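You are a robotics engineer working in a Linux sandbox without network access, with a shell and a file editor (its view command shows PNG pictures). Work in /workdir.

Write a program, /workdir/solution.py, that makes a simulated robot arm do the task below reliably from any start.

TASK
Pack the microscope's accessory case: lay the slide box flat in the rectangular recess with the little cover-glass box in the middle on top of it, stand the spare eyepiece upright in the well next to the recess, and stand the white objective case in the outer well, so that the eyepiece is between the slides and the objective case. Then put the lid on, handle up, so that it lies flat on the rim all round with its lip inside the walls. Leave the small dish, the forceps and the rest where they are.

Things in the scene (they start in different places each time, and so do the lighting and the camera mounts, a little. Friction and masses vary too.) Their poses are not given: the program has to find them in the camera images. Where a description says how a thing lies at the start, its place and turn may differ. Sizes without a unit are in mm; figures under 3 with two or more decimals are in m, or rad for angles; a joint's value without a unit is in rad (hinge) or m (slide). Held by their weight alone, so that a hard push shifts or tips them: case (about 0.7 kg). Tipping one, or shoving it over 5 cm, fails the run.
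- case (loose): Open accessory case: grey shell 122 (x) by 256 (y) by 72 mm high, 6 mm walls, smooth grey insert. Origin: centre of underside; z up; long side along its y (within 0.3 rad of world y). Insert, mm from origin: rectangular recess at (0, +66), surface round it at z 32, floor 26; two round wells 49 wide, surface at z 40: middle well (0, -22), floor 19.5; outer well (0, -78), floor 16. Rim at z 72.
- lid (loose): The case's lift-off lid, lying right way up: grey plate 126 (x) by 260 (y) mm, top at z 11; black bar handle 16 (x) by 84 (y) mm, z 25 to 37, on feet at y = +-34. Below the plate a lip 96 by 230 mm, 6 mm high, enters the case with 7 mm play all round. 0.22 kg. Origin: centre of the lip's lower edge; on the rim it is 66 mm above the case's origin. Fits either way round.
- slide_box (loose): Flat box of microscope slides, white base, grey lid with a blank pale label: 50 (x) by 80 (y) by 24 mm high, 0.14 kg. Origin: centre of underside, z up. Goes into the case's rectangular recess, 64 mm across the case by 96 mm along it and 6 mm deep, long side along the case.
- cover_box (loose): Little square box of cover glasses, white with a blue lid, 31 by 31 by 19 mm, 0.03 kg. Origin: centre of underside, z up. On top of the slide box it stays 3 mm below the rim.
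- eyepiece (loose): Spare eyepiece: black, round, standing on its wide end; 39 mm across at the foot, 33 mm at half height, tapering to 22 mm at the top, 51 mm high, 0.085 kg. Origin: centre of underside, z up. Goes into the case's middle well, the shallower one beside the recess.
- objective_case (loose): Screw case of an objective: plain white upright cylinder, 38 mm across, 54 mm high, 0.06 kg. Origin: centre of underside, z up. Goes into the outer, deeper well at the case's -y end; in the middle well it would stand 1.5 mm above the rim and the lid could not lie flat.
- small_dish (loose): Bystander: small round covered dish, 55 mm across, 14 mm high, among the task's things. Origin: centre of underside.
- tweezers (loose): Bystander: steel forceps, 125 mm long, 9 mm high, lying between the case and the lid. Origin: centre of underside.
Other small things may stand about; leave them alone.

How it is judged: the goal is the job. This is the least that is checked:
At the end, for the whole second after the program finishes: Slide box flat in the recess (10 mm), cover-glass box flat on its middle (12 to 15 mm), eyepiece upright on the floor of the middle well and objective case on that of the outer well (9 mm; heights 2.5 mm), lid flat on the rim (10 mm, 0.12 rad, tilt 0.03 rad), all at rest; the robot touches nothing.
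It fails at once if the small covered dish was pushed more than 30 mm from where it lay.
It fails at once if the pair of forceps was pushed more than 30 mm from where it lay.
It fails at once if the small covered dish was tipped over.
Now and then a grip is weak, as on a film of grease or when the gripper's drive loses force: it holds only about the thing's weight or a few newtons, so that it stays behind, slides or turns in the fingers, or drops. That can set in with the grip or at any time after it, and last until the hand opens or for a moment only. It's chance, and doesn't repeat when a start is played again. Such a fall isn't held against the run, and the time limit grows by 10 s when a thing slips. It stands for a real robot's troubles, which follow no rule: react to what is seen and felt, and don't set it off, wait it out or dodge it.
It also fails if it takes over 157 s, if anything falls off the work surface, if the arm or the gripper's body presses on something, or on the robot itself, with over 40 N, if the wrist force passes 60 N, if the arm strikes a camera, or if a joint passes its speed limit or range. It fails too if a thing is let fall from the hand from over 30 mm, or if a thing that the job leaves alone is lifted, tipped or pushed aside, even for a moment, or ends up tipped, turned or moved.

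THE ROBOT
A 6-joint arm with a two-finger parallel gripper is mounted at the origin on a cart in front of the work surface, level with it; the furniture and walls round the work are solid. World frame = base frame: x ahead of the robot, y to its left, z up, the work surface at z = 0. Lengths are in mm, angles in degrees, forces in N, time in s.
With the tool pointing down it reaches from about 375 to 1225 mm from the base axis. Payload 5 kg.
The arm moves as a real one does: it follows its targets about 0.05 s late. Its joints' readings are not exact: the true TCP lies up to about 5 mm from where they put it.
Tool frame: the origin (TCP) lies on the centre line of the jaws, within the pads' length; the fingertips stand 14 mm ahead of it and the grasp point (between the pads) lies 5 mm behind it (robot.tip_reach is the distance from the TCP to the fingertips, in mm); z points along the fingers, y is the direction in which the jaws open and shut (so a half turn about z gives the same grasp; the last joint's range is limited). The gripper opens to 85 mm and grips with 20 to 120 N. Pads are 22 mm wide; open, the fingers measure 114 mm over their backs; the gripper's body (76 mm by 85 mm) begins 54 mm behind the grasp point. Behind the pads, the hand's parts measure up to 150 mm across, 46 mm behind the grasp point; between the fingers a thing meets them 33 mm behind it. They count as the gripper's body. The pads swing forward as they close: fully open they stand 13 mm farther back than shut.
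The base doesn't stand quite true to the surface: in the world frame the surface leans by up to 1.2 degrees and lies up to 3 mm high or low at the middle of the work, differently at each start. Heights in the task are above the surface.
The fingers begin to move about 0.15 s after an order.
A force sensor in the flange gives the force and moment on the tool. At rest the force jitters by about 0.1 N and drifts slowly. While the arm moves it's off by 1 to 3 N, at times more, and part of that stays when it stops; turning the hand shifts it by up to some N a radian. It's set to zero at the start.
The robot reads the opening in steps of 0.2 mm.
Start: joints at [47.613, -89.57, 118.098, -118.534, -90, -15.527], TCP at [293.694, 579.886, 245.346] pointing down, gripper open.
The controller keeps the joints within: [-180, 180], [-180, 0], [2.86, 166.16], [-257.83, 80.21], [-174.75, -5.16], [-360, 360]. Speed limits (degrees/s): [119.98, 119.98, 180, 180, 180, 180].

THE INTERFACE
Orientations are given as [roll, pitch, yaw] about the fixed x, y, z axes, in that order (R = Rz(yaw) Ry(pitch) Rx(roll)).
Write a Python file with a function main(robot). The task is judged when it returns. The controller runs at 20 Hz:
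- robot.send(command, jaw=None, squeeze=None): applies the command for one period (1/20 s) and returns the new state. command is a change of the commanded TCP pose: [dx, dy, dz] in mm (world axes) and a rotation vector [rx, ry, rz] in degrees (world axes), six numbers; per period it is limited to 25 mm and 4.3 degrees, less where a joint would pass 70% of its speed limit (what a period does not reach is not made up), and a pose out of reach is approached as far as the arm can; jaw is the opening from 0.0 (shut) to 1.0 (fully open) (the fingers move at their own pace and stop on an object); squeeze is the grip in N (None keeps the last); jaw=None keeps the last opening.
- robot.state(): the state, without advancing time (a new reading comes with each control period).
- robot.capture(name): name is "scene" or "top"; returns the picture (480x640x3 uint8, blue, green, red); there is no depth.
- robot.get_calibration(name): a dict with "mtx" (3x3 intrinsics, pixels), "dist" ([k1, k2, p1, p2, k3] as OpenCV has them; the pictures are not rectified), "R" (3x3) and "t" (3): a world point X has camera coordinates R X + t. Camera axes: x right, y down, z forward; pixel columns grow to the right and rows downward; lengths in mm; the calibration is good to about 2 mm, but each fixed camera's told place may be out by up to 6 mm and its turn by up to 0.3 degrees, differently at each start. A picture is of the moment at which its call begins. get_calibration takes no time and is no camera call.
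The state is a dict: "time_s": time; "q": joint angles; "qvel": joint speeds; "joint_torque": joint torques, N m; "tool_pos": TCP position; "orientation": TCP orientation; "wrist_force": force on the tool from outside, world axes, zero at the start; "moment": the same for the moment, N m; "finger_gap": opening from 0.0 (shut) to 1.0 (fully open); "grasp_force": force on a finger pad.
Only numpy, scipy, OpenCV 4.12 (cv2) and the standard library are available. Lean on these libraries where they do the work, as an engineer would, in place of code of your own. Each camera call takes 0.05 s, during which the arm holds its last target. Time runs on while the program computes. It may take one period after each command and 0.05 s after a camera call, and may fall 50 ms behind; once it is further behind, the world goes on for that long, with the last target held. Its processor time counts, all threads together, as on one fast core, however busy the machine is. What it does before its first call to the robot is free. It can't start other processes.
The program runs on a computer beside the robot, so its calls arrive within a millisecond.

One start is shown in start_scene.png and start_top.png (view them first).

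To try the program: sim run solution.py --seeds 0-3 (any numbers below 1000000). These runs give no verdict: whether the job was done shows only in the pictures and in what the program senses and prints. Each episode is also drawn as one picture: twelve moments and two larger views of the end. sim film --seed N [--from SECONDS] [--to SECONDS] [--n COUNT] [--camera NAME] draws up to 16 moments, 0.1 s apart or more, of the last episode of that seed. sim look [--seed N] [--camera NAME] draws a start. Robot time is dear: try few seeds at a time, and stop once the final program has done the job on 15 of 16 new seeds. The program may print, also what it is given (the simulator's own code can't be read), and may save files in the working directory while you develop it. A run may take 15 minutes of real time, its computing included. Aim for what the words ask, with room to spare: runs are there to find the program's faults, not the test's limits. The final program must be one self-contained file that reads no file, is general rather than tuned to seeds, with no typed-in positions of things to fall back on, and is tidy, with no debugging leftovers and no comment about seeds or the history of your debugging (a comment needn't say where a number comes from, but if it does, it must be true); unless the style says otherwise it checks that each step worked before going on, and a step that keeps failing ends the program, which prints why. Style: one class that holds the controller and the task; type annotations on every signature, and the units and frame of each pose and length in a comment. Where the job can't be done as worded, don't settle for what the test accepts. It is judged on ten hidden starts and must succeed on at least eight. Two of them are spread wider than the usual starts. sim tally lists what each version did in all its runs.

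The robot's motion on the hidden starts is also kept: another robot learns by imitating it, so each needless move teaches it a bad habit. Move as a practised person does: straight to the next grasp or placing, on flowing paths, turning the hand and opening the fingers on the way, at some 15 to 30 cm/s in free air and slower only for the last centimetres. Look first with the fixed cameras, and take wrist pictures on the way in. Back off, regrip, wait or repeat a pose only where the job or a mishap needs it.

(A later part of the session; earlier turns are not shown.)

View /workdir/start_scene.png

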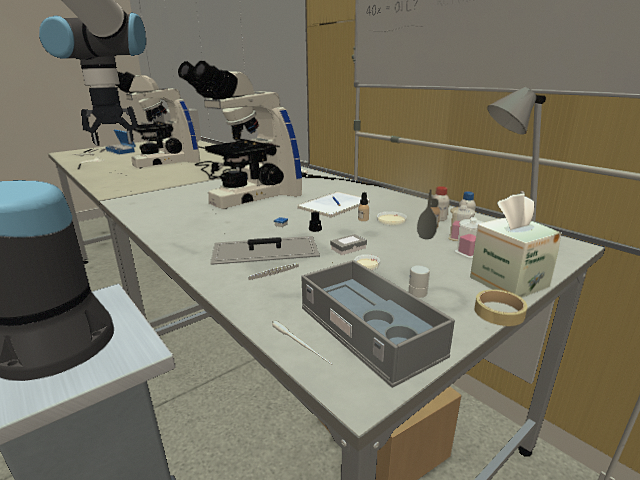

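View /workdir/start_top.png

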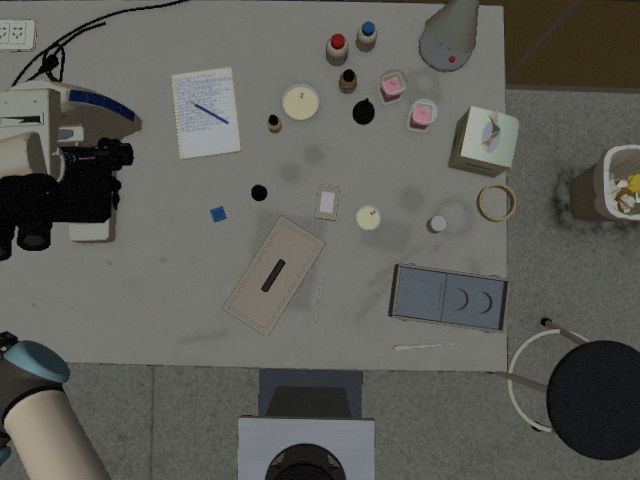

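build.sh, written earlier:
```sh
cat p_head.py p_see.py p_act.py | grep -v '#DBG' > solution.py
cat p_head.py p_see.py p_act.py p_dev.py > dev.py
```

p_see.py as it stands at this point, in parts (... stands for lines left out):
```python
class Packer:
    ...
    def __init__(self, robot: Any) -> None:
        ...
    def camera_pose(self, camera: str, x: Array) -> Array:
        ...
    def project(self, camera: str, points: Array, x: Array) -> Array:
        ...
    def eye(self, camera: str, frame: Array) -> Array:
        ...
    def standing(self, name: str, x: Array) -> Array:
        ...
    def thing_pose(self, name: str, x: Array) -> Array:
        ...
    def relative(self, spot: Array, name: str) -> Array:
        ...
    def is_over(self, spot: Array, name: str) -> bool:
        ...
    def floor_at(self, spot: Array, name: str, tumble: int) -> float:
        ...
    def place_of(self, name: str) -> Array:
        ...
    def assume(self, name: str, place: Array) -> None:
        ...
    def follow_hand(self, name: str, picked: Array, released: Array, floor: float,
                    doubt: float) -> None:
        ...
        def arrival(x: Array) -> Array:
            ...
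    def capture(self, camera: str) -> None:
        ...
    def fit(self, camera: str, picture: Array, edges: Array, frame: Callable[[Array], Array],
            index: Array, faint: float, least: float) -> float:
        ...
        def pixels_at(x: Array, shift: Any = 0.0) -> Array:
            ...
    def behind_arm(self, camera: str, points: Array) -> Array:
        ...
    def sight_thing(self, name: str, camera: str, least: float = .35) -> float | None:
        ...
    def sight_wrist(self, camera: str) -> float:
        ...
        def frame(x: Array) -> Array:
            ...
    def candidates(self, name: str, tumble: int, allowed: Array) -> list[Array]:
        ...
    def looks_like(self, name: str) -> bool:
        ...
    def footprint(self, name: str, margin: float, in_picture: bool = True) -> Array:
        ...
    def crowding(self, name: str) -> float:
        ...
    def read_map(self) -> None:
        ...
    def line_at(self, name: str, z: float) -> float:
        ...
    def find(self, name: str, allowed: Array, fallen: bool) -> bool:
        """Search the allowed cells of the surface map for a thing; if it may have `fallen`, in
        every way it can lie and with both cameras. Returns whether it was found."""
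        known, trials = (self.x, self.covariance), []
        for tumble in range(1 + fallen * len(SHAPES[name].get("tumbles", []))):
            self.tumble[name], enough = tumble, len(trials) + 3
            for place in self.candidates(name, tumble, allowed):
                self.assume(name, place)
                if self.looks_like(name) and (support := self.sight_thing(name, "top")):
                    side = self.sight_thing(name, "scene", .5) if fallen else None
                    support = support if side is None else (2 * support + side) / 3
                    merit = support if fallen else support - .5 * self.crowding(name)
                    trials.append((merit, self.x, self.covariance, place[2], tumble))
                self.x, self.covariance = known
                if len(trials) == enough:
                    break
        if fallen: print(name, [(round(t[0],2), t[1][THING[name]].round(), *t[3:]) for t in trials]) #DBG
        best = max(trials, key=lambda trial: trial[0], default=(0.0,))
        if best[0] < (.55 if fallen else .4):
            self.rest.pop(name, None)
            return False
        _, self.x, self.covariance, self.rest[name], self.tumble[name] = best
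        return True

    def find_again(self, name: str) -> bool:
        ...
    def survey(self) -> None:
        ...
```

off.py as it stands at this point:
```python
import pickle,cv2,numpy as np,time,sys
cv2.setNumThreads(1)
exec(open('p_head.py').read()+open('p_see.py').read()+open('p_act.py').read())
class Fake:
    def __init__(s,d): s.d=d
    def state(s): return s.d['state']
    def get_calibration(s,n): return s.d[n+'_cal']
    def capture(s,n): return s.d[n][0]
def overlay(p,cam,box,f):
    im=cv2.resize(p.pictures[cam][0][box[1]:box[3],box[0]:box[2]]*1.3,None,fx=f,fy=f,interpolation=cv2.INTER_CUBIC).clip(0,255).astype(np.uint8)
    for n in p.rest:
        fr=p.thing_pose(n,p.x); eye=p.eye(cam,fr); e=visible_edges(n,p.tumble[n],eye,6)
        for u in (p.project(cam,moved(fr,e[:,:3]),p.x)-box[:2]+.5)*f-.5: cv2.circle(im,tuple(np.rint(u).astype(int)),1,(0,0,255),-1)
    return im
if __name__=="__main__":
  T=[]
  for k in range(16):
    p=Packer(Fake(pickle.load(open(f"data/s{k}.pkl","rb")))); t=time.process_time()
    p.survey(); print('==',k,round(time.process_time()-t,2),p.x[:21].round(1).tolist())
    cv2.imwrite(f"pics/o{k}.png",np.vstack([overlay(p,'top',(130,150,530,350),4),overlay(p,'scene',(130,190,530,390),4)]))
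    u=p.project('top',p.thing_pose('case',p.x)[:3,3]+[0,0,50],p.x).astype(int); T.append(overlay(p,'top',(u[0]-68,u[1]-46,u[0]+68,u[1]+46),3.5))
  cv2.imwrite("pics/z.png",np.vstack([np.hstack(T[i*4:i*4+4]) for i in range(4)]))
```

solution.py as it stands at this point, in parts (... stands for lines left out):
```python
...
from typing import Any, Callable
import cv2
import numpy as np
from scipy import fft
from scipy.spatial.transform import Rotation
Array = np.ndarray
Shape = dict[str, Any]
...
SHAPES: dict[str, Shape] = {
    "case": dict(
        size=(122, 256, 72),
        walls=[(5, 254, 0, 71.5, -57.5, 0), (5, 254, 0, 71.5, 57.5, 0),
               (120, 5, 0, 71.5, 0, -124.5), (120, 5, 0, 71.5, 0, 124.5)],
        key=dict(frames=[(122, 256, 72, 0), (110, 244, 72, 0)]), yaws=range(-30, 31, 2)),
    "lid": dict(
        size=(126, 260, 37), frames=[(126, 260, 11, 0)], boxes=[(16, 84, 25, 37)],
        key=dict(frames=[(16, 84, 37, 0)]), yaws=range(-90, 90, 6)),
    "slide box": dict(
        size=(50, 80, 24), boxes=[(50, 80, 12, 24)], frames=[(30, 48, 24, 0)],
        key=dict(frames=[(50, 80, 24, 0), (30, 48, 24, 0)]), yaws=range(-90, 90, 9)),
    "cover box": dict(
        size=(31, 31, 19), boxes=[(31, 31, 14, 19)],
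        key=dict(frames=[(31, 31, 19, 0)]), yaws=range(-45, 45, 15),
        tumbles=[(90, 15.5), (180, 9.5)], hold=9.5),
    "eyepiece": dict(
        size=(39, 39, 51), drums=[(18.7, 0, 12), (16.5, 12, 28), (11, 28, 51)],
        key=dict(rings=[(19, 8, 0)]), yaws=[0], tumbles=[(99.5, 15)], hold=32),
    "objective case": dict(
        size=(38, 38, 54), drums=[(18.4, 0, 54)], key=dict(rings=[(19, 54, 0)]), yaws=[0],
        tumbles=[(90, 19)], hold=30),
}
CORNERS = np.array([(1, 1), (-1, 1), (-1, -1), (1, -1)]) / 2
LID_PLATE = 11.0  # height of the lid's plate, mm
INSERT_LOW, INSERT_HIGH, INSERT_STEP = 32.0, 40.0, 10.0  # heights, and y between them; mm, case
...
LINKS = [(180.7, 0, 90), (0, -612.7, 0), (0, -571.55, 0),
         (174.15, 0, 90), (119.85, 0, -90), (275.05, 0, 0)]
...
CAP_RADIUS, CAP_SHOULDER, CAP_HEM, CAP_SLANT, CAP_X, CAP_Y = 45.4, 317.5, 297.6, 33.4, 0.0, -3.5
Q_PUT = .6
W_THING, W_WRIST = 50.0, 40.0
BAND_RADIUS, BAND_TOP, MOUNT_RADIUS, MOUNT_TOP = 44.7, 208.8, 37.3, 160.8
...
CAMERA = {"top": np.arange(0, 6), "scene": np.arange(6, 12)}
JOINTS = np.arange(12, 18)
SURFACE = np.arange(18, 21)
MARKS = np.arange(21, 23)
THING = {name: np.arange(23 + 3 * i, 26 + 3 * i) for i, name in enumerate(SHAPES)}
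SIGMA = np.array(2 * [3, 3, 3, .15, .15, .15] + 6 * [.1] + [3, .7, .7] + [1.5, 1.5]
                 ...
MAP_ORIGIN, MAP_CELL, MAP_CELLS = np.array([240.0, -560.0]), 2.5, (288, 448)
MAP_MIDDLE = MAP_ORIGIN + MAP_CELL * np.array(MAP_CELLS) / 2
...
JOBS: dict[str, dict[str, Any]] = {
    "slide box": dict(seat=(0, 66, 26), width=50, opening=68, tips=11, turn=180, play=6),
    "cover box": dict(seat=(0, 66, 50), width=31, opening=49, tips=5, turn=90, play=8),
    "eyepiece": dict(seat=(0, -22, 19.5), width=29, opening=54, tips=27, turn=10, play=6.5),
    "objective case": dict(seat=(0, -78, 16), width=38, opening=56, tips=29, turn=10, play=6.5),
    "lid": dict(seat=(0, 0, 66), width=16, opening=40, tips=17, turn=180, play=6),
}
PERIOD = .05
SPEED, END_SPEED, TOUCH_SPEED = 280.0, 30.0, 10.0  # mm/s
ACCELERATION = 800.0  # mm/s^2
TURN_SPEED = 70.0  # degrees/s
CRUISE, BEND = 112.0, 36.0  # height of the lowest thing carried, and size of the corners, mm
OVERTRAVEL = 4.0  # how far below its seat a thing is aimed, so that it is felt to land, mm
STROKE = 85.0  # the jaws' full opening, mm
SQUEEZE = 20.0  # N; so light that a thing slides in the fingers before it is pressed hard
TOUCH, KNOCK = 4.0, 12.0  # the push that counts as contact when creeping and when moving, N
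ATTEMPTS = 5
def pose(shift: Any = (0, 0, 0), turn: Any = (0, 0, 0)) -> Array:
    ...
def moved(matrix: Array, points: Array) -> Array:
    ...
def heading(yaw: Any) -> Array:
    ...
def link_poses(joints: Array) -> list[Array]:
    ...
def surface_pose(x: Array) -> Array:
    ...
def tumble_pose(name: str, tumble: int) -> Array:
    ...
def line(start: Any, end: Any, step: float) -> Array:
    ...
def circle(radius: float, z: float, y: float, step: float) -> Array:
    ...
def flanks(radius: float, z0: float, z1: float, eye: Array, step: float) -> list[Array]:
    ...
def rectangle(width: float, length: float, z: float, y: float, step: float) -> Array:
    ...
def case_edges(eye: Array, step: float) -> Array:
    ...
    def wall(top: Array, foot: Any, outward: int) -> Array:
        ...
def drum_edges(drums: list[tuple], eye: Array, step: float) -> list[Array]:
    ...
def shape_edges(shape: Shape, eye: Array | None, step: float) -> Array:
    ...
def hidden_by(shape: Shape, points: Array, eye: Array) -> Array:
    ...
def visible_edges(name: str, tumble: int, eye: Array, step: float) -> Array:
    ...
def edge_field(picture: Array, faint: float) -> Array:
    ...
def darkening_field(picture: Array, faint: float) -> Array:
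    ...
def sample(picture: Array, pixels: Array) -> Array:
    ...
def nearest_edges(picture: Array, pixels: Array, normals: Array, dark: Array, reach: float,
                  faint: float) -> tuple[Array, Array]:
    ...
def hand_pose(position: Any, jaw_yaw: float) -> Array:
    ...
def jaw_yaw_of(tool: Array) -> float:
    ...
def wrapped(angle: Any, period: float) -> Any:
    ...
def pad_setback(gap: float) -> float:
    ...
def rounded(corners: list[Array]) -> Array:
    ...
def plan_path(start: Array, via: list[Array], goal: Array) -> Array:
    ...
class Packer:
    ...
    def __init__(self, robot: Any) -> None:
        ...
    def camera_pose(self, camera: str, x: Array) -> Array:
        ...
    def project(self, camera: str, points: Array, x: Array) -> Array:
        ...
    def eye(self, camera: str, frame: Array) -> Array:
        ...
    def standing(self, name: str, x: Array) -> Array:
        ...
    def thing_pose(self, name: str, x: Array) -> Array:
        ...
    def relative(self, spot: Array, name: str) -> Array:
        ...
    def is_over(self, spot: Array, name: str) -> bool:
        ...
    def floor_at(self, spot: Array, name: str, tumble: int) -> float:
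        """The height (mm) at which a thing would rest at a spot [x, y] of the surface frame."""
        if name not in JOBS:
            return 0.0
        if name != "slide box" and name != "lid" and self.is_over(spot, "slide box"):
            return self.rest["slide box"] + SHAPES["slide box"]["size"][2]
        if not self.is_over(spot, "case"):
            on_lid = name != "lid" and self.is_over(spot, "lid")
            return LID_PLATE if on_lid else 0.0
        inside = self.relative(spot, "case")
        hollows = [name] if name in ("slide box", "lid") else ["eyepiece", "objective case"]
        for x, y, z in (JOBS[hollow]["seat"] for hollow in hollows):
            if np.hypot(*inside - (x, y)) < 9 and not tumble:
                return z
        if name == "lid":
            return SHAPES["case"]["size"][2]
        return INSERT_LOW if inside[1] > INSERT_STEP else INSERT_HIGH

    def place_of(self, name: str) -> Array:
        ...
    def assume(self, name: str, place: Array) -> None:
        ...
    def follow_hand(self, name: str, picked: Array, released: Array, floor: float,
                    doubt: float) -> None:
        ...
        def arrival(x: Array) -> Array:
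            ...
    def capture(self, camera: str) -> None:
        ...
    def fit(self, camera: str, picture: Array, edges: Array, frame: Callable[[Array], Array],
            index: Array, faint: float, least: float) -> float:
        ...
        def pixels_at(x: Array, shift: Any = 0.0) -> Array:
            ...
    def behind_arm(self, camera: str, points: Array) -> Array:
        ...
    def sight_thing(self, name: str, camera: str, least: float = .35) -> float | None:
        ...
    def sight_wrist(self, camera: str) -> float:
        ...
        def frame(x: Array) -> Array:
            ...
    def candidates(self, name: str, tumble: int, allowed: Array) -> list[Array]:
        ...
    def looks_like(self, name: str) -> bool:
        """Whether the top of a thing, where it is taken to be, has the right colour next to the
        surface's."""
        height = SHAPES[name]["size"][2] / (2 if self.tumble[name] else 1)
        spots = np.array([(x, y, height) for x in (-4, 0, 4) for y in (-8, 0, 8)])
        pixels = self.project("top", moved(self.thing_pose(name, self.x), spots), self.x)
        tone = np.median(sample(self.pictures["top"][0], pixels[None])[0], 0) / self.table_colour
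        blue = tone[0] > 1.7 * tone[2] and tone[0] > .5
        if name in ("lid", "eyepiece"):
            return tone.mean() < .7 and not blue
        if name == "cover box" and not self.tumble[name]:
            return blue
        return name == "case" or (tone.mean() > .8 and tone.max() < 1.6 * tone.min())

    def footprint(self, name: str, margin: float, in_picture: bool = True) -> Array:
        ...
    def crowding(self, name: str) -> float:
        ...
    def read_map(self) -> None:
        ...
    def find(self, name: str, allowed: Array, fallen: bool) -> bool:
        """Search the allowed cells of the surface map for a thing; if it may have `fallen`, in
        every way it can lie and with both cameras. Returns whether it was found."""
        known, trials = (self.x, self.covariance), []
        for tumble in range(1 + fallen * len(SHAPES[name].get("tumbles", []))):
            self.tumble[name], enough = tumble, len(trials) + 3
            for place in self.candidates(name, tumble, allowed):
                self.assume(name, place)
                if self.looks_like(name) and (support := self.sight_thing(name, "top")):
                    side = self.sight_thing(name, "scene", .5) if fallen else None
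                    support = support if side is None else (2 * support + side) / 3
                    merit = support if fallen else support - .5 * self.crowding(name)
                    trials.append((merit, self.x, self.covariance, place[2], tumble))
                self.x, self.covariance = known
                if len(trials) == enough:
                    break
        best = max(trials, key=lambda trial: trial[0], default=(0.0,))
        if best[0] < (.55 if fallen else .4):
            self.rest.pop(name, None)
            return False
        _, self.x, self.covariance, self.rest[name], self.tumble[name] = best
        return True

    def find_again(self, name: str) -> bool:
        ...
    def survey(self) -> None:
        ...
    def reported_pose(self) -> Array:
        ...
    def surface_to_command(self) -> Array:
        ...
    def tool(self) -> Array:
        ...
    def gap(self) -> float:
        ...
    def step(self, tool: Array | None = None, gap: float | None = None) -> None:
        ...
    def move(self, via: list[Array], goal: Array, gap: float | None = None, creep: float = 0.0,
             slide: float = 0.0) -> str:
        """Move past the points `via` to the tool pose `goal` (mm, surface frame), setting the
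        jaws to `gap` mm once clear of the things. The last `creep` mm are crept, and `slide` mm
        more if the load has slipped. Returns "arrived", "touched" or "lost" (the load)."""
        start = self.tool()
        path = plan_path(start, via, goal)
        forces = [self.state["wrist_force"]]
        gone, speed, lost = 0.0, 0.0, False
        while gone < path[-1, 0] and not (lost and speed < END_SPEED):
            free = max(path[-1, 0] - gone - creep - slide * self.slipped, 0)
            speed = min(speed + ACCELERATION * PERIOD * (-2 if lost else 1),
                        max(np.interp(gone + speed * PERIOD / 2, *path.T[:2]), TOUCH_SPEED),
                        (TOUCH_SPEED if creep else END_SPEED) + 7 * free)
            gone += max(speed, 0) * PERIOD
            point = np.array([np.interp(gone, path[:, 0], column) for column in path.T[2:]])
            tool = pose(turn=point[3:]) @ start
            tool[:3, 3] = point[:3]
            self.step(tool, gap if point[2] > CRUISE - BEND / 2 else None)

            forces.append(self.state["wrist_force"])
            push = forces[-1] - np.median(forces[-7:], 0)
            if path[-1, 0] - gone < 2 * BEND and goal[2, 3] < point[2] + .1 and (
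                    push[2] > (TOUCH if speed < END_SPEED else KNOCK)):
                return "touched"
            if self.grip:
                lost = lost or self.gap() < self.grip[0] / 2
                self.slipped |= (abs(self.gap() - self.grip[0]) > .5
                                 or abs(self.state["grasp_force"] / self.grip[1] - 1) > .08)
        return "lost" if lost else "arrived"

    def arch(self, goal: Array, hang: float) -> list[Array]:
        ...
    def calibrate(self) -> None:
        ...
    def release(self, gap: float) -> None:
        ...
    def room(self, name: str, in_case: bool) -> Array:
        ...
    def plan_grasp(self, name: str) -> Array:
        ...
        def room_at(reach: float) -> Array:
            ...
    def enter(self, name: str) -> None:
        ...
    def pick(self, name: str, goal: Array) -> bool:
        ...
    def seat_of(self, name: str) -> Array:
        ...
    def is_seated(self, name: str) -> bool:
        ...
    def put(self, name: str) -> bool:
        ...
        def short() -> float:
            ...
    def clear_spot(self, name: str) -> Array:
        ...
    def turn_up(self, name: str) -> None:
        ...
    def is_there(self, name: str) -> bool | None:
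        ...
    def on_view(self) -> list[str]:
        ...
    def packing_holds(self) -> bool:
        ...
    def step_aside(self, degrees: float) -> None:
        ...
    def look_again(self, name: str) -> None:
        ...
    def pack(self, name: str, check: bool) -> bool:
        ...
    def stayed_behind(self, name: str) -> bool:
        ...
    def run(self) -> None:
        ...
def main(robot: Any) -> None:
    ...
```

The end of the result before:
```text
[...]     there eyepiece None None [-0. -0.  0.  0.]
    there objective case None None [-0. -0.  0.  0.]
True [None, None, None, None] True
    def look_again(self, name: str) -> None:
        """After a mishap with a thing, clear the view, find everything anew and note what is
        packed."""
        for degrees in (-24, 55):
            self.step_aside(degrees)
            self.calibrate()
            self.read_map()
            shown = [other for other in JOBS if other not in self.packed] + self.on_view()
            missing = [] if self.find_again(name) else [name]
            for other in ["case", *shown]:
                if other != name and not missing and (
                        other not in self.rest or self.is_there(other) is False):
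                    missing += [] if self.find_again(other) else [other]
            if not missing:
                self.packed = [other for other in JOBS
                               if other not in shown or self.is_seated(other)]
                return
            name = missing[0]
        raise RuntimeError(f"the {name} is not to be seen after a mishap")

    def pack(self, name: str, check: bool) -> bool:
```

```bash
cd /workdir; python3 - <<'E'
s=open('p_see.py').read()
a=s.index('        height = SHAPES[name]["size"][2] / (2'); b=s.index("        blue = tone[0]")
s=s[:a]+'''        height = SHAPES[name]["size"][2] / (2 if self.tumble[name] or name == "eyepiece" else 1)
        half = 4 if name == "lid" else 9
        spots = np.array([(x, y, height) for x in (-half, 0, half) for y in (-9, 0, 9)])
        pixels = self.project("top", moved(self.thing_pose(name, self.x), spots), self.x)
        tones = sample(self.pictures["top"][0], pixels[None])[0] / self.table_colour
        tone = np.median(tones, 0)
'''+s[b:]
s=s.replace('''        if name in ("lid", "eyepiece"):
            return tone.mean() < .7 and not blue
''','''        if name == "lid":
            return tone.mean() < .7
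        if name == "eyepiece":
            return np.sort(tones.max(1))[-2] < .55
''')
s=s.replace('''        blue = tone[0] > 1.7 * tone[2] and tone[0] > .5
''','').replace("            return blue\n","            return tone[0] > max(1.7 * tone[2], .5)\n")
s=s.replace("best[0] < (.55","best[0] < (.55").replace('        if fallen: print(name','        if fallen or globals().get("ALL"): print(name')
open('p_see.py','w').write(s)
s=open('p_act.py').read()
s=s.replace('''        gone, speed, lost = 0.0, 0.0, False
        while gone < path[-1, 0] and not (lost and speed < END_SPEED):''','''        gone, speed, empty = 0.0, 0.0, 0  # mm, mm/s, periods with nothing between the pads
        while gone < path[-1, 0] and not (empty > 2 and speed < END_SPEED):''').replace("speed = min(speed + ACCELERATION * PERIOD * (-2 if lost else 1),","speed = min(max(speed + ACCELERATION * PERIOD * (-2 if empty else 1), 0),").replace("gone += max(speed, 0) * PERIOD","gone += speed * PERIOD").replace("lost = lost or self.gap() < self.grip[0] / 2",'empty = empty + 1 if self.state["grasp_force"] < .1 else 0').replace('"lost" if lost else','"lost" if empty else')
open('p_act.py','w').write(s)
E
sed -i 's/^if __name__=="__main__":/ALL=__name__=="__main__"\nif __name__=="__main__":/' off.py; OMP_NUM_THREADS=1 python3 off.py | grep -E '^(eye|slide|obj)' | sed 's/np.float64//g;s/array//g;s/, (0.0), 0//g' | sort | cut -c1-130; sh build.sh; cat -n solution.py | sed -n '1,330p'
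```

```bash
cd /workdir; cat -n solution.py | sed -n '330,700p'
```

```bash
cd /workdir; cat -n solution.py | sed -n '700,1100p'
```

```text
eyepiece [(0.85, ([ 594., -370.,    0.])), (0.32, ([ 866., -123.,   -0.])), (0.2, ([ 242., -105.,   -0.]))]
eyepiece [(0.91, ([639., 270.,   0.])), (0.4, ([ 871., -115.,   -0.])), (0.3, ([ 745., -429.,   -0.]))]
eyepiece [(0.96, ([573., 269.,   0.])), (0.28, ([ 868., -121.,   -0.])), (0.3, ([ 873., -115.,   -0.]))]
eyepiece [(0.96, ([700.,  60.,  -0.])), (0.27, ([ 245., -110.,   -0.])), (0.25, ([ 868., -116.,   -0.]))]
eyepiece [(0.96, ([700.,  73.,   0.])), (0.37, ([954., -84.,  -0.])), (0.37, ([954., -84.,  -0.]))]
eyepiece [(0.97, ([ 562., -205.,   -0.])), (0.27, ([ 871., -120.,   -0.])), (0.01, ([241., -77.,   0.]))]
eyepiece [(0.97, ([ 669., -148.,   -0.])), (0.32, ([ 875., -120.,   -0.])), (0.36, ([ 876., -119.,   -0.]))]
eyepiece [(0.97, ([560., 239.,  -0.])), (0.29, ([ 865., -108.,   -0.])), (0.3, ([ 957., -476.,   -0.]))]
eyepiece [(0.97, ([621.,  73.,  -0.])), (0.32, ([ 868., -121.,   -0.])), (0.57, ([788., 500.,  -0.]))]
eyepiece [(0.97, ([679.,  44.,  -0.])), (0.33, ([ 242., -108.,    0.])), (0.37, ([ 868., -126.,   -0.]))]
eyepiece [(0.97, ([684., -48.,  -0.])), (0.27, ([ 879., -114.,   -0.])), (0.28, ([ 879., -115.,   -0.]))]
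eyepiece [(0.97, ([684., -50.,  -0.])), (0.36, ([ 870., -127.,   -0.])), (0.37, ([ 871., -127.,   -0.]))]
eyepiece [(0.98, ([ 608., -155.,   -0.])), (0.26, ([ 875., -115.,   -0.])), (0.25, ([ 245., -108.,   -0.]))]
eyepiece [(0.98, ([ 678., -127.,   -0.])), (0.33, ([ 866., -119.,   -0.])), (0.27, ([959., -83.,   0.]))]
eyepiece [(0.98, ([564., -92.,  -0.])), (0.3, ([ 861., -117.,   -0.])), (0.26, ([ 967., -480.,    0.]))]
eyepiece [(0.98, ([623.,  46.,  -0.])), (0.27, ([ 874., -129.,    0.])), (0.28, ([ 874., -129.,    0.]))]
objective case [(0.44, ([ 865., -251.,   -0.])), (0.86, ([ 694., -139.,    0.])), (0.48, ([ 932., -182.,   -0.]))]
objective case [(0.77, ([587., -66.,   0.])), (0.4, ([ 857., -249.,   -0.])), (0.27, ([576., 486.,  -0.]))]
objective case [(0.79, ([626., -41.,   0.])), (0.4, ([ 860., -245.,   -0.])), (0.35, ([ 441., -238.,   -0.]), (19.5), 0)]
objective case [(0.8, ([607., -44.,   0.])), (0.4, ([ 850., -253.,   -0.])), (0.3, ([565., 481.,  -0.]))]
objective case [(0.8, ([641.,  15.,   0.])), (0.4, ([ 854., -245.,   -0.])), (0.25, ([571., 488.,  -0.]))]
objective case [(0.82, ([655., 269.,   0.])), (0.36, ([ 862., -254.,   -0.])), (0.23, ([580., 486.,  -0.]))]
objective case [(0.83, ([ 583., -263.,    0.])), (0.35, ([ 862., -255.,   -0.])), (0.31, ([579., 487.,  -0.]))]
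objective case [(0.84, ([ 598., -251.,    0.])), (0.25, ([ 482., -364.,   -0.]), (40.0), 0), (0.36, ([ 860., -258.,   -0.]))]
objective case [(0.84, ([ 635., -135.,    0.])), (0.44, ([ 852., -248.,   -0.])), (0.21, ([572., 486.,  -0.]))]
objective case [(0.85, ([ 650., -276.,    0.])), (0.48, ([ 859., -252.,   -0.])), (0.26, ([571., 482.,  -0.]))]
objective case [(0.85, ([593., 140.,   0.])), (0.4, ([ 855., -253.,   -0.])), (0.28, ([575., 482.,  -0.]))]
objective case [(0.85, ([616., 126.,   0.])), (0.44, ([ 859., -249.,   -0.])), (0.51, ([ 926., -181.,   -0.]))]
objective case [(0.85, ([662., -49.,   0.])), (0.42, ([ 860., -256.,   -0.])), (0.27, ([573., 479.,  -0.]))]
objective case [(0.85, ([681., -49.,   0.])), (0.35, ([ 859., -253.,   -0.])), (0.25, ([570., 482.,  -0.]))]
objective case [(0.86, ([ 612., -200.,    0.])), (0.38, ([ 868., -249.,   -0.])), (0.27, ([582., 487.,  -0.]))]
objective case [(0.87, ([ 628., -229.,    0.])), (0.42, ([ 860., -249.,   -0.])), (0.32, ([573., 484.,  -0.]))]
slide box [(0.72, ([706., -95., -25.])), (0.34, ([574., 517.,   3.])), (0.46, ([575., 499.,   3.]))]
slide box [(0.75, ([ 648., -259.,   82.])), (0.32, ([576., 524.,   3.])), (0.45, ([577., 505.,   4.]))]
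slide box [(0.76, ([593., 164., -10.])), (0.28, ([573., 521.,   2.])), (0.43, ([574., 503.,   4.]))]
slide box [(0.76, ([671.,  68., -35.])), (0.38, ([576., 521.,   1.])), (0.48, ([577., 501.,   2.]))]
slide box [(0.77, ([611., 232.,  61.])), (0.3, ([582., 516.,   3.])), (0.41, ([583., 501.,   2.]))]
slide box [(0.78, ([674., 125., -88.])), (0.32, ([584., 523.,   2.])), (0.46, ([585., 504.,   4.]))]
slide box [(0.79, ([ 653., -172.,  -19.])), (0.37, ([572., 516.,   2.])), (0.42, ([573., 499.,   4.]))]
slide box [(0.79, ([ 658., -218.,  -35.])), (0.37, ([576., 517.,   1.])), (0.42, ([577., 500.,   3.]))]
slide box [(0.79, ([682.,  66., -44.])), (0.33, ([578., 518.,   2.])), (0.43, ([579., 501.,   4.]))]
slide box [(0.8, ([556., 130., -52.])), (0.36, ([581., 522.,   2.])), (0.45, ([582., 502.,   3.]))]
slide box [(0.8, ([630.,  50.,  44.])), (0.3, ([573., 512.,   2.])), (0.42, ([575., 493.,   4.]))]
slide box [(0.8, ([643., 172., -80.])), (0.37, ([582., 525.,   2.])), (0.35, ([582., 524.,   2.]))]
slide box [(0.82, ([671., 170., -61.])), (0.47, ([578., 504.,   2.])), (0.4, ([577., 523.,   2.]))]
slide box [(0.83, ([ 636., -148.,   81.])), (0.29, ([570., 522.,   5.])), (0.53, ([ 874., -252.,   82.]))]
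slide box [(0.85, ([654., -81.,  41.])), (0.43, ([572., 504.,   4.])), (0.42, ([572., 504.,   3.]))]
slide box [(0.91, ([542.,  74.,   1.])), (0.43, ([567., 518.,   1.])), (0.43, ([568., 497.,   5.]))]
     1	"""Pack the microscope's accessory case and put its lid on.
     2	
     3	One Kalman filter holds the errors of both cameras and of the joint readings, the lean of the
     4	work surface and the pose of every thing. It is fed with the edges of the things and of the
     5	robot's own wrist in the pictures, so that the hand and the things end up in one frame.
     6	
     7	Lengths are in mm, angles in degrees, forces in N, times in s. Frames:
     8	  world    the robot's base frame
     9	  surface  the world frame, tilted and lifted so that z = 0 is the work surface
    10	  thing    origin in the middle of a thing's underside, z up, y along its long side
    11	  tool     origin at the TCP, z along the fingers, y the direction in which the jaws move
    12	A "pose" is a 4x4 matrix; a "place" is [x, y, z, yaw] in the surface frame.
    13	"""
    14	from typing import Any, Callable
    15	
    16	import cv2
    17	import numpy as np
    18	from scipy import fft
    19	from scipy.spatial.transform import Rotation
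    20	
    21	Array = np.ndarray
    22	Shape = dict[str, Any]
    23	
    24	# Shapes as they show in pictures, in mm in the thing's frame, made of
    25	#   boxes (width, length, z0, z1), frames (width, length, z, y): level rectangles,
    26	#   drums (radius, z0, z1) and rings (radius, z, y): level circles.
    27	# walls (width, length, z0, z1, x, y) hide what is behind them; without walls the solids do.
    28	# key: the outline by which it is first found from above; yaws: the turns at which it is tried.
    29	# tumbles (tilt in degrees, height of its middle): how else it can lie after a fall;
    30	# hold: the point on its axis by which it is gripped then; seam: height of a fine line round it.
    31	SHAPES: dict[str, Shape] = {
    32	    "case": dict(
    33	        size=(122, 256, 72),
    34	        walls=[(5, 254, 0, 71.5, -57.5, 0), (5, 254, 0, 71.5, 57.5, 0),
    35	               (120, 5, 0, 71.5, 0, -124.5), (120, 5, 0, 71.5, 0, 124.5)],
    36	        key=dict(frames=[(122, 256, 72, 0), (110, 244, 72, 0)]), yaws=range(-30, 31, 2)),
    37	    "lid": dict(
    38	        size=(126, 260, 37), frames=[(126, 260, 11, 0)], boxes=[(16, 84, 25, 37)],
    39	        walls=[(126, 260, 6, 11, 0, 0), (16, 84, 25, 37, 0, 0)],
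    40	        key=dict(frames=[(16, 84, 37, 0)]), yaws=range(-90, 90, 6)),
    41	    "slide box": dict(
    42	        size=(50, 80, 24), boxes=[(50, 80, 12, 24)], frames=[(30, 48, 24, 0)],
    43	        key=dict(frames=[(50, 80, 24, 0), (30, 48, 24, 0)]), yaws=range(-90, 90, 9)),
    44	    "cover box": dict(
    45	        size=(31, 31, 19), boxes=[(31, 31, 14, 19)],
    46	        key=dict(frames=[(31, 31, 19, 0)]), yaws=range(-45, 45, 15),
    47	        tumbles=[(90, 15.5), (180, 9.5)], hold=9.5),
    48	    "eyepiece": dict(
    49	        size=(39, 39, 51), drums=[(18.7, 0, 12), (16.5, 12, 28), (11, 28, 51)],
    50	        key=dict(rings=[(19, 8, 0)]), yaws=[0], tumbles=[(99.5, 15)], hold=32),
    51	    "objective case": dict(
    52	        size=(38, 38, 54), drums=[(18.4, 0, 54)], key=dict(rings=[(19, 54, 0)]), yaws=[0],
    53	        tumbles=[(90, 19)], hold=30, seam=21),
    54	}
    55	CORNERS = np.array([(1, 1), (-1, 1), (-1, -1), (1, -1)]) / 2
    56	LID_PLATE = 11.0  # height of the lid's plate, mm
    57	INSERT_LOW, INSERT_HIGH, INSERT_STEP = 32.0, 40.0, 10.0  # heights, and y between them; mm, case
    58	
    59	# The arm (a UR10e): Denavit-Hartenberg rows (d mm, a mm, alpha degrees), the last to the TCP.
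    60	LINKS = [(180.7, 0, 90), (0, -612.7, 0), (0, -571.55, 0),
    61	         (174.15, 0, 90), (119.85, 0, -90), (275.05, 0, 0)]
    62	# Marks on the wrist, in mm from the tool axis and behind the TCP, fitted to pictures of the arm:
    63	# the blue cap (its lower hem slants, and it sits a little towards the arm), and the bright band
    64	# that reaches down to the gripper's mount.
    65	CAP_RADIUS, CAP_SHOULDER, CAP_HEM, CAP_SLANT, CAP_INSET = 45.4, 317.5, 297.6, 33.4, 3.5
    66	BAND_RADIUS, BAND_TOP, MOUNT_RADIUS, MOUNT_TOP = 44.7, 208.8, 37.3, 160.8
    67	
    68	# The filter's state: camera shifts (mm) and turns, joint offsets, the surface's height (mm) and
    69	# lean, the offset of the wrist's marks (mm), and [x, y, yaw] of each thing in the surface frame.
    70	CAMERA = {"top": np.arange(0, 6), "scene": np.arange(6, 12)}
    71	JOINTS = np.arange(12, 18)
    72	SURFACE = np.arange(18, 21)
    73	MARKS = np.arange(21, 23)
    74	THING = {name: np.arange(23 + 3 * i, 26 + 3 * i) for i, name in enumerate(SHAPES)}
    75	SIGMA = np.array(2 * [3, 3, 3, .15, .15, .15] + 6 * [.1] + [3, .7, .7] + [1.5, 1.5]
    76	                 + len(SHAPES) * [30, 30, 10])
    77	EDGE_WEIGHT = 45.0  # what a whole outline counts for, 1 / pixels^2
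    78	
    79	# The map in which things are looked for: the part of the surface ahead of the robot (mm).
    80	MAP_ORIGIN, MAP_CELL, MAP_CELLS = np.array([240.0, -560.0]), 2.5, (288, 448)
    81	MAP_MIDDLE = MAP_ORIGIN + MAP_CELL * np.array(MAP_CELLS) / 2
    82	
    83	# The job, in order. seat: where the thing's origin goes (mm, case frame); width: across the jaws
    84	# (mm); opening: of the jaws on the way to it (mm); tips: height of the fingertips above its origin
    85	# (mm); turn: between its grasps (degrees); play: how far from its seat it may end up (mm).
    86	JOBS: dict[str, dict[str, Any]] = {
    87	    "slide box": dict(seat=(0, 66, 26), width=50, opening=68, tips=11, turn=180, play=6),
    88	    "cover box": dict(seat=(0, 66, 50), width=31, opening=49, tips=5, turn=90, play=8),
    89	    "eyepiece": dict(seat=(0, -22, 19.5), width=29, opening=54, tips=27, turn=10, play=6.5),
    90	    "objective case": dict(seat=(0, -78, 16), width=38, opening=56, tips=29, turn=10, play=6.5),
    91	    "lid": dict(seat=(0, 0, 66), width=16, opening=40, tips=17, turn=180, play=6),
    92	}
    93	
    94	PERIOD = .05
    95	SPEED, END_SPEED, TOUCH_SPEED = 280.0, 30.0, 10.0  # mm/s
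    96	ACCELERATION = 800.0  # mm/s^2
    97	TURN_SPEED = 70.0  # degrees/s
    98	CRUISE, BEND = 112.0, 36.0  # height of the lowest thing carried, and size of the corners, mm
    99	OVERTRAVEL = 4.0  # how far below its seat a thing is aimed, so that it is felt to land, mm
   100	STROKE = 85.0  # the jaws' full opening, mm
   101	SQUEEZE = 20.0  # N; so light that a thing slides in the fingers before it is pressed hard
   102	TOUCH, KNOCK = 4.0, 12.0  # the push that counts as contact when creeping and when moving, N
   103	ATTEMPTS = 5
   104	
   105	
   106	def pose(shift: Any = (0, 0, 0), turn: Any = (0, 0, 0)) -> Array:
   107	    """The pose with this shift (mm) and rotation vector (degrees), in the frame they are in."""
   108	    matrix = np.eye(4)
   109	    matrix[:3, :3] = cv2.Rodrigues(np.radians(np.asarray(turn, float)))[0]
   110	    matrix[:3, 3] = shift
   111	    return matrix
   112	
   113	
   114	def moved(matrix: Array, points: Array) -> Array:
   115	    """Points (mm) of a pose's own frame, in the frame that the pose is given in."""
   116	    return points @ matrix[:3, :3].T + matrix[:3, 3]
   117	
   118	
   119	def heading(yaw: Any) -> Array:
   120	    """Level unit vectors [x, y] at these angles from the x axis."""
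   121	    return np.stack([np.cos(np.radians(yaw)), np.sin(np.radians(yaw))], -1)
   122	
   123	
   124	def link_poses(joints: Array) -> list[Array]:
   125	    """World poses of the arm's six links; the last is the tool's."""
   126	    poses = [np.diag([-1.0, -1.0, 1.0, 1.0])]
   127	    for angle, (d, a, alpha) in zip(joints, LINKS):
   128	        poses.append(poses[-1] @ pose((0, 0, d), (0, 0, angle)) @ pose((a, 0, 0), (alpha, 0, 0)))
   129	    return [*poses[1:6], poses[6] @ pose(turn=(0, 0, -90))]
   130	
   131	
   132	def surface_pose(x: Array) -> Array:
   133	    """World pose of the surface frame for the filter state x."""
   134	    height, *lean = x[SURFACE]
   135	    return pose((*MAP_MIDDLE, height), (*lean, 0)) @ pose((*-MAP_MIDDLE, 0))
   136	
   137	
   138	def tumble_pose(name: str, tumble: int) -> Array:
   139	    """Pose (mm) of a thing that has tipped towards +y this many times, in the level frame on the
   140	    floor under its middle."""
   141	    middle = SHAPES[name]["size"][2] / 2
   142	    tilt, height = [(0, middle), *SHAPES[name].get("tumbles", [])][tumble]
   143	    return pose((0, 0, height), (-tilt, 0, 0)) @ pose((0, 0, -middle))
   144	
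   145	
   146	def line(start: Any, end: Any, step: float) -> Array:
   147	    """Edge samples about `step` mm apart, in the frame of the two ends. A sample holds a point,
   148	    the edge's direction, and -1 or 1 if a dark wall shows below or above it, else 0."""
   149	    start, span = np.asarray(start, float), np.subtract(end, start)
   150	    length = np.linalg.norm(span)
   151	    count = max(round(length / step), 1)
   152	    points = start + np.outer((np.arange(count) + .5) / count, span)
   153	    return np.hstack([points, np.tile([*span / length, 0], (count, 1))])
   154	
   155	
   156	def circle(radius: float, z: float, y: float, step: float) -> Array:
   157	    """Edge samples of a level circle about (0, y, z), mm in the thing's frame."""
   158	    out = heading(np.linspace(0, 360, round(2 * np.pi * radius / step), endpoint=False))
   159	    zero = np.zeros(len(out))
   160	    return np.column_stack([radius * out + (0, y), zero + z, -out[:, 1], out[:, 0], zero, zero])
   161	
   162	
   163	def flanks(radius: float, z0: float, z1: float, eye: Array, step: float) -> list[Array]:
   164	    """Edge samples of an upright cylinder's two sides as seen from `eye` (mm, its own frame)."""
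   165	    side = np.array([-eye[1], eye[0]]) * radius / np.hypot(eye[0], eye[1])
   166	    return [line((*s, z0), (*s, z1), step) for s in (side, -side)]
   167	
   168	
   169	def rectangle(width: float, length: float, z: float, y: float, step: float) -> Array:
   170	    """Edge samples of a level rectangle about (0, y, z), mm in the thing's frame."""
   171	    ends = CORNERS * (width, length) + (0, y)
   172	    return np.vstack([line((*ends[i - 1], z), (*ends[i], z), step) for i in range(4)])
   173	
   174	
   175	def case_edges(eye: Array, step: float) -> Array:
   176	    """Edge samples of the case as seen from `eye` (mm, all in the case's frame)."""
   177	    def wall(top: Array, foot: Any, outward: int) -> Array:
   178	        """The upper and lower edges of those parts of a wall that face the eye."""
   179	        low = top.copy()
   180	        low[:, 2], low[:, 6], top[:, 6] = foot, 1, -1
   181	        both = np.vstack([top, low])
   182	        return both[outward * ((eye[:2] - both[:, :2]) * both[:, [4, 3]]) @ (1, -1) > 0]
   183	
   184	    outside, inside = rectangle(120.5, 255, 71.5, 0, step), rectangle(110, 244, 71.5, 0, step)
   185	    edges = [wall(outside.copy(), 0, 1), wall(rectangle(64, 96, INSERT_LOW, 66, step), 26, -1),
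   186	             wall(inside, np.where(inside[:, 1] > INSERT_STEP, INSERT_LOW, INSERT_HIGH), -1),
   187	             outside[((eye[:2] - outside[:, :2]) * outside[:, [4, 3]]) @ (1, -1) <= 0]]
   188	    for _, y, floor in (JOBS["eyepiece"]["seat"], JOBS["objective case"]["seat"]):
   189	        edges.append(wall(circle(24.5, INSERT_HIGH, y, step / 2), floor, -1))
   190	    if eye[2] < np.hypot(eye[0], eye[1]):
   191	        edges += [line((*c, 0), (*c, 71.5), step) for c in CORNERS * (120.5, 255)]
   192	    return np.vstack(edges)
   193	
   194	
   195	def drum_edges(drums: list[tuple], eye: Array, step: float) -> list[Array]:
   196	    """Edge samples of a stack of cylinders as seen from `eye` (mm, all in the thing's frame).
   197	    A stack of several is taken to be all of one colour, so that only its outline shows."""
   198	    from_side = abs(eye[2]) < np.hypot(eye[0], eye[1])
   199	    radius, _, top = drums[-1] if from_side else drums[0]
   200	    foot, head = circle(drums[0][0], 0, 0, step), circle(radius, top, 0, step)
   201	    edges = [foot[foot[:, :2] @ eye[:2] * eye[2] > 0],
   202	             head[(head[:, :2] @ eye[:2] * eye[2] < 0) | (len(drums) == 1 and eye[2] > 0)]]
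   203	    return edges + [side for drum in drums if from_side for side in flanks(*drum, eye, step)]
   204	
   205	
   206	def shape_edges(shape: Shape, eye: Array | None, step: float) -> Array:
   207	    """Edge samples of a shape as seen from `eye` (mm, all in the thing's frame)."""
   208	    edges = [circle(*ring, step) for ring in shape.get("rings", [])]
   209	    edges += [rectangle(*frame, step) for frame in shape.get("frames", [])]
   210	    for width, length, z0, z1 in shape.get("boxes", []):
   211	        edges += [rectangle(width, length, z, 0, step) for z in (z0, z1)]
   212	        if eye[2] < np.hypot(eye[0], eye[1]):
   213	            edges += [line((*c, z0), (*c, z1), step) for c in CORNERS * (width, length)]
   214	    if "drums" in shape:
   215	        edges += drum_edges(shape["drums"], eye, step)
   216	    return np.vstack(edges)
   217	
   218	
   219	def hidden_by(shape: Shape, points: Array, eye: Array) -> Array:
   220	    """Which points a shape hides from `eye` (mm, all in the thing's frame)."""
   221	    walls = shape.get("walls") or [(*box, 0, 0) for box in shape.get("boxes", [])]
   222	    walls = walls or [(1.4 * r, 1.4 * r, z0, z1, 0, 0) for r, z0, z1 in shape["drums"]]
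   223	    hidden = np.zeros(len(points), bool)
   224	    for width, length, z0, z1, x, y in walls:
   225	        low = np.array([x - width / 2, y - length / 2, z0]) + .1
   226	        high = np.array([x + width / 2, y + length / 2, z1]) - .1
   227	        a, b = (low - points) / (eye - points + 1e-9), (high - points) / (eye - points + 1e-9)
   228	        hidden |= np.maximum(np.minimum(a, b).max(1), 0) < np.maximum(a, b).min(1)
   229	    return hidden
   230	
   231	
   232	def visible_edges(name: str, tumble: int, eye: Array, step: float) -> Array:
   233	    """Samples of those edges of a thing that show from `eye` (mm, all in the thing's frame)."""
   234	    shape = SHAPES[name]
   235	    if tumble and "boxes" in shape:
   236	        shape = dict(boxes=[(*shape["size"][:2], 0, shape["size"][2])])
   237	    edges = case_edges(eye, step) if name == "case" else shape_edges(shape, eye, step)
   238	    return edges if "drums" in shape else edges[~hidden_by(shape, edges[:, :3], eye)]
   239	
   240	
   241	def edge_field(picture: Array, faint: float) -> Array:
   242	    """Per pixel a complex number: its angle is twice that of the edge's normal, and its size
   243	    goes from 0 to 1 as the contrast (grey levels a pixel) passes `faint`."""
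   244	    picture = np.atleast_3d(picture).astype(np.float32)
   245	    gx, gy = (np.atleast_3d(cv2.Sobel(picture, -1, *order, scale=1 / 8))
   246	              for order in ((1, 0), (0, 1)))
   247	    xx, yy, xy = (np.einsum("ijk,ijk->ij", a, b) / picture.shape[2]
   248	                  for a, b in ((gx, gx), (gy, gy), (gx, gy)))
   249	    field = np.dstack([xx - yy, 2 * xy]) / (xx + yy + faint ** 2)[..., None]
   250	    return cv2.GaussianBlur(field, (0, 0), .7).view(np.complex64)[..., 0]
   251	
   252	
   253	def darkening_field(picture: Array, faint: float) -> Array:
   254	    """Per pixel a complex number that points to the darker side, sized as in edge_field."""
   255	    grey = np.atleast_3d(picture).mean(2, dtype=np.float32)
   256	    fall = np.dstack([cv2.Sobel(grey, -1, *order, scale=-1 / 8) for order in ((1, 0), (0, 1))])
   257	    fall /= np.sqrt((fall ** 2).sum(2, keepdims=True) + 4 * faint ** 2)
   258	    return fall.view(np.complex64)[..., 0]
   259	
   260	
   261	def sample(picture: Array, pixels: Array) -> Array:
   262	    """The picture's values at a two-dimensional array of [column, row] pixels."""
   263	    return cv2.remap(picture, pixels.astype(np.float32), None, cv2.INTER_LINEAR,
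   264	                     borderMode=cv2.BORDER_REPLICATE)
   265	
   266	
   267	def nearest_edges(picture: Array, pixels: Array, normals: Array, dark: Array, reach: float,
   268	                  faint: float) -> tuple[Array, Array]:
   269	    """How far along its normal (pixels) each pixel's edge lies, and how clear it is (0 to 1).
   270	    `dark` is 1 where the edge is darker ahead, -1 where it is darker behind, 0 if unknown."""
   271	    steps = np.arange(-reach - 1, reach + 1.01, .25)
   272	    across = pixels[:, None] + steps[:, None] * normals[:, None]
   273	    along = normals[:, None, ::-1] * (1, -1)
   274	    profile = np.atleast_3d(sum(sample(picture, across + k * along) for k in (-1, 0, 1)) / 3)
   275	    rise = (profile[:, 6:] - profile[:, :-6]) / 1.5
   276	    contrast = np.sqrt((rise ** 2).mean(2)) * (dark[:, None] * rise.sum(2) <= 0)
   277	    steps, mid = steps[4:-4], contrast[:, 1:-1]
   278	    peaks = mid * ((mid >= contrast[:, :-2]) & (mid >= contrast[:, 2:]))
   279	    best = np.argmax(np.sqrt(peaks) * np.exp(-(steps / reach) ** 2), 1)
   280	    peak = peaks[np.arange(len(best)), best]
   281	    return steps[best], peak ** 2 / (peak ** 2 + faint ** 2)
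   282	
   283	
   284	def hand_pose(position: Any, jaw_yaw: float) -> Array:
   285	    """Tool pose, pointing down, with the jaws moving along `jaw_yaw` (mm, surface frame)."""
   286	    return pose(position, (0, 0, jaw_yaw + 90)) @ pose(turn=(180, 0, 0))
   287	
   288	
   289	def jaw_yaw_of(tool: Array) -> float:
   290	    """Angle from the x axis of the direction in which the jaws of a tool pose move."""
   291	    return float(np.degrees(np.arctan2(tool[1, 1], tool[0, 1])))
   292	
   293	
   294	def wrapped(angle: Any, period: float) -> Any:
   295	    """The angle nearest to zero that equals `angle` up to whole periods."""
   296	    return (angle + period / 2) % period - period / 2
   297	
   298	
   299	def pad_setback(gap: float) -> float:
   300	    """How much farther back (mm) the pads stand at this opening (mm) than when shut."""
   301	    return 57.2 - float(np.sqrt(57.5 ** 2 - (gap / 2 - 5.5) ** 2))
   302	
   303	
   304	def rounded(corners: list[Array]) -> Array:
   305	    """Points 0.5 mm apart along a polyline (mm, any frame) whose corners are rounded off."""
   306	    points, u = [corners[0]], np.linspace(0, 1, 40)[:, None]
   307	    for a, b, c in zip(corners, corners[1:], corners[2:]):
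   308	        p, q = (b + (e - b) * min(.5, BEND / (np.linalg.norm(e - b) + 1e-9)) for e in (a, c))
   309	        points += list((1 - u) ** 2 * p + 2 * u * (1 - u) * b + u ** 2 * q)
   310	    points = np.array(points + [corners[-1]])
   311	    way = np.r_[0, np.cumsum(np.linalg.norm(np.diff(points, axis=0), axis=1))]
   312	    even = np.linspace(0, way[-1], int(2 * way[-1]) + 5)
   313	    return np.column_stack([np.interp(even, way, axis) for axis in points.T])
   314	
   315	
   316	def plan_path(start: Array, via: list[Array], goal: Array) -> Array:
   317	    """A path between two tool poses past the points `via` (mm, surface frame). Each row holds the
   318	    way gone (mm), the highest speed (mm/s), the position, and the turn made (rotation vector).
   319	    The hand turns only between the first and the last corner."""
   320	    points = rounded([start[:3, 3], *via, goal[:3, 3]])
   321	    step = max(np.linalg.norm(points[1] - points[0]), 1e-3)
   322	    way = step * np.arange(len(points))
   323	    first, last = 0.0, way[-1]
   324	    if via:
   325	        first = max(np.linalg.norm(via[0] - points[0]) - BEND, 0)
   326	        last -= max(np.linalg.norm(via[-1] - points[-1]) - BEND, 0)
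   327	    share = np.clip((way - first) / max(last - first, step), 0, 1)
   328	    turn = Rotation.from_matrix(goal[:3, :3] @ start[:3, :3].T).as_rotvec(degrees=True)
   329	    turns = np.outer(share ** 2 * (3 - 2 * share), turn)
   330
```

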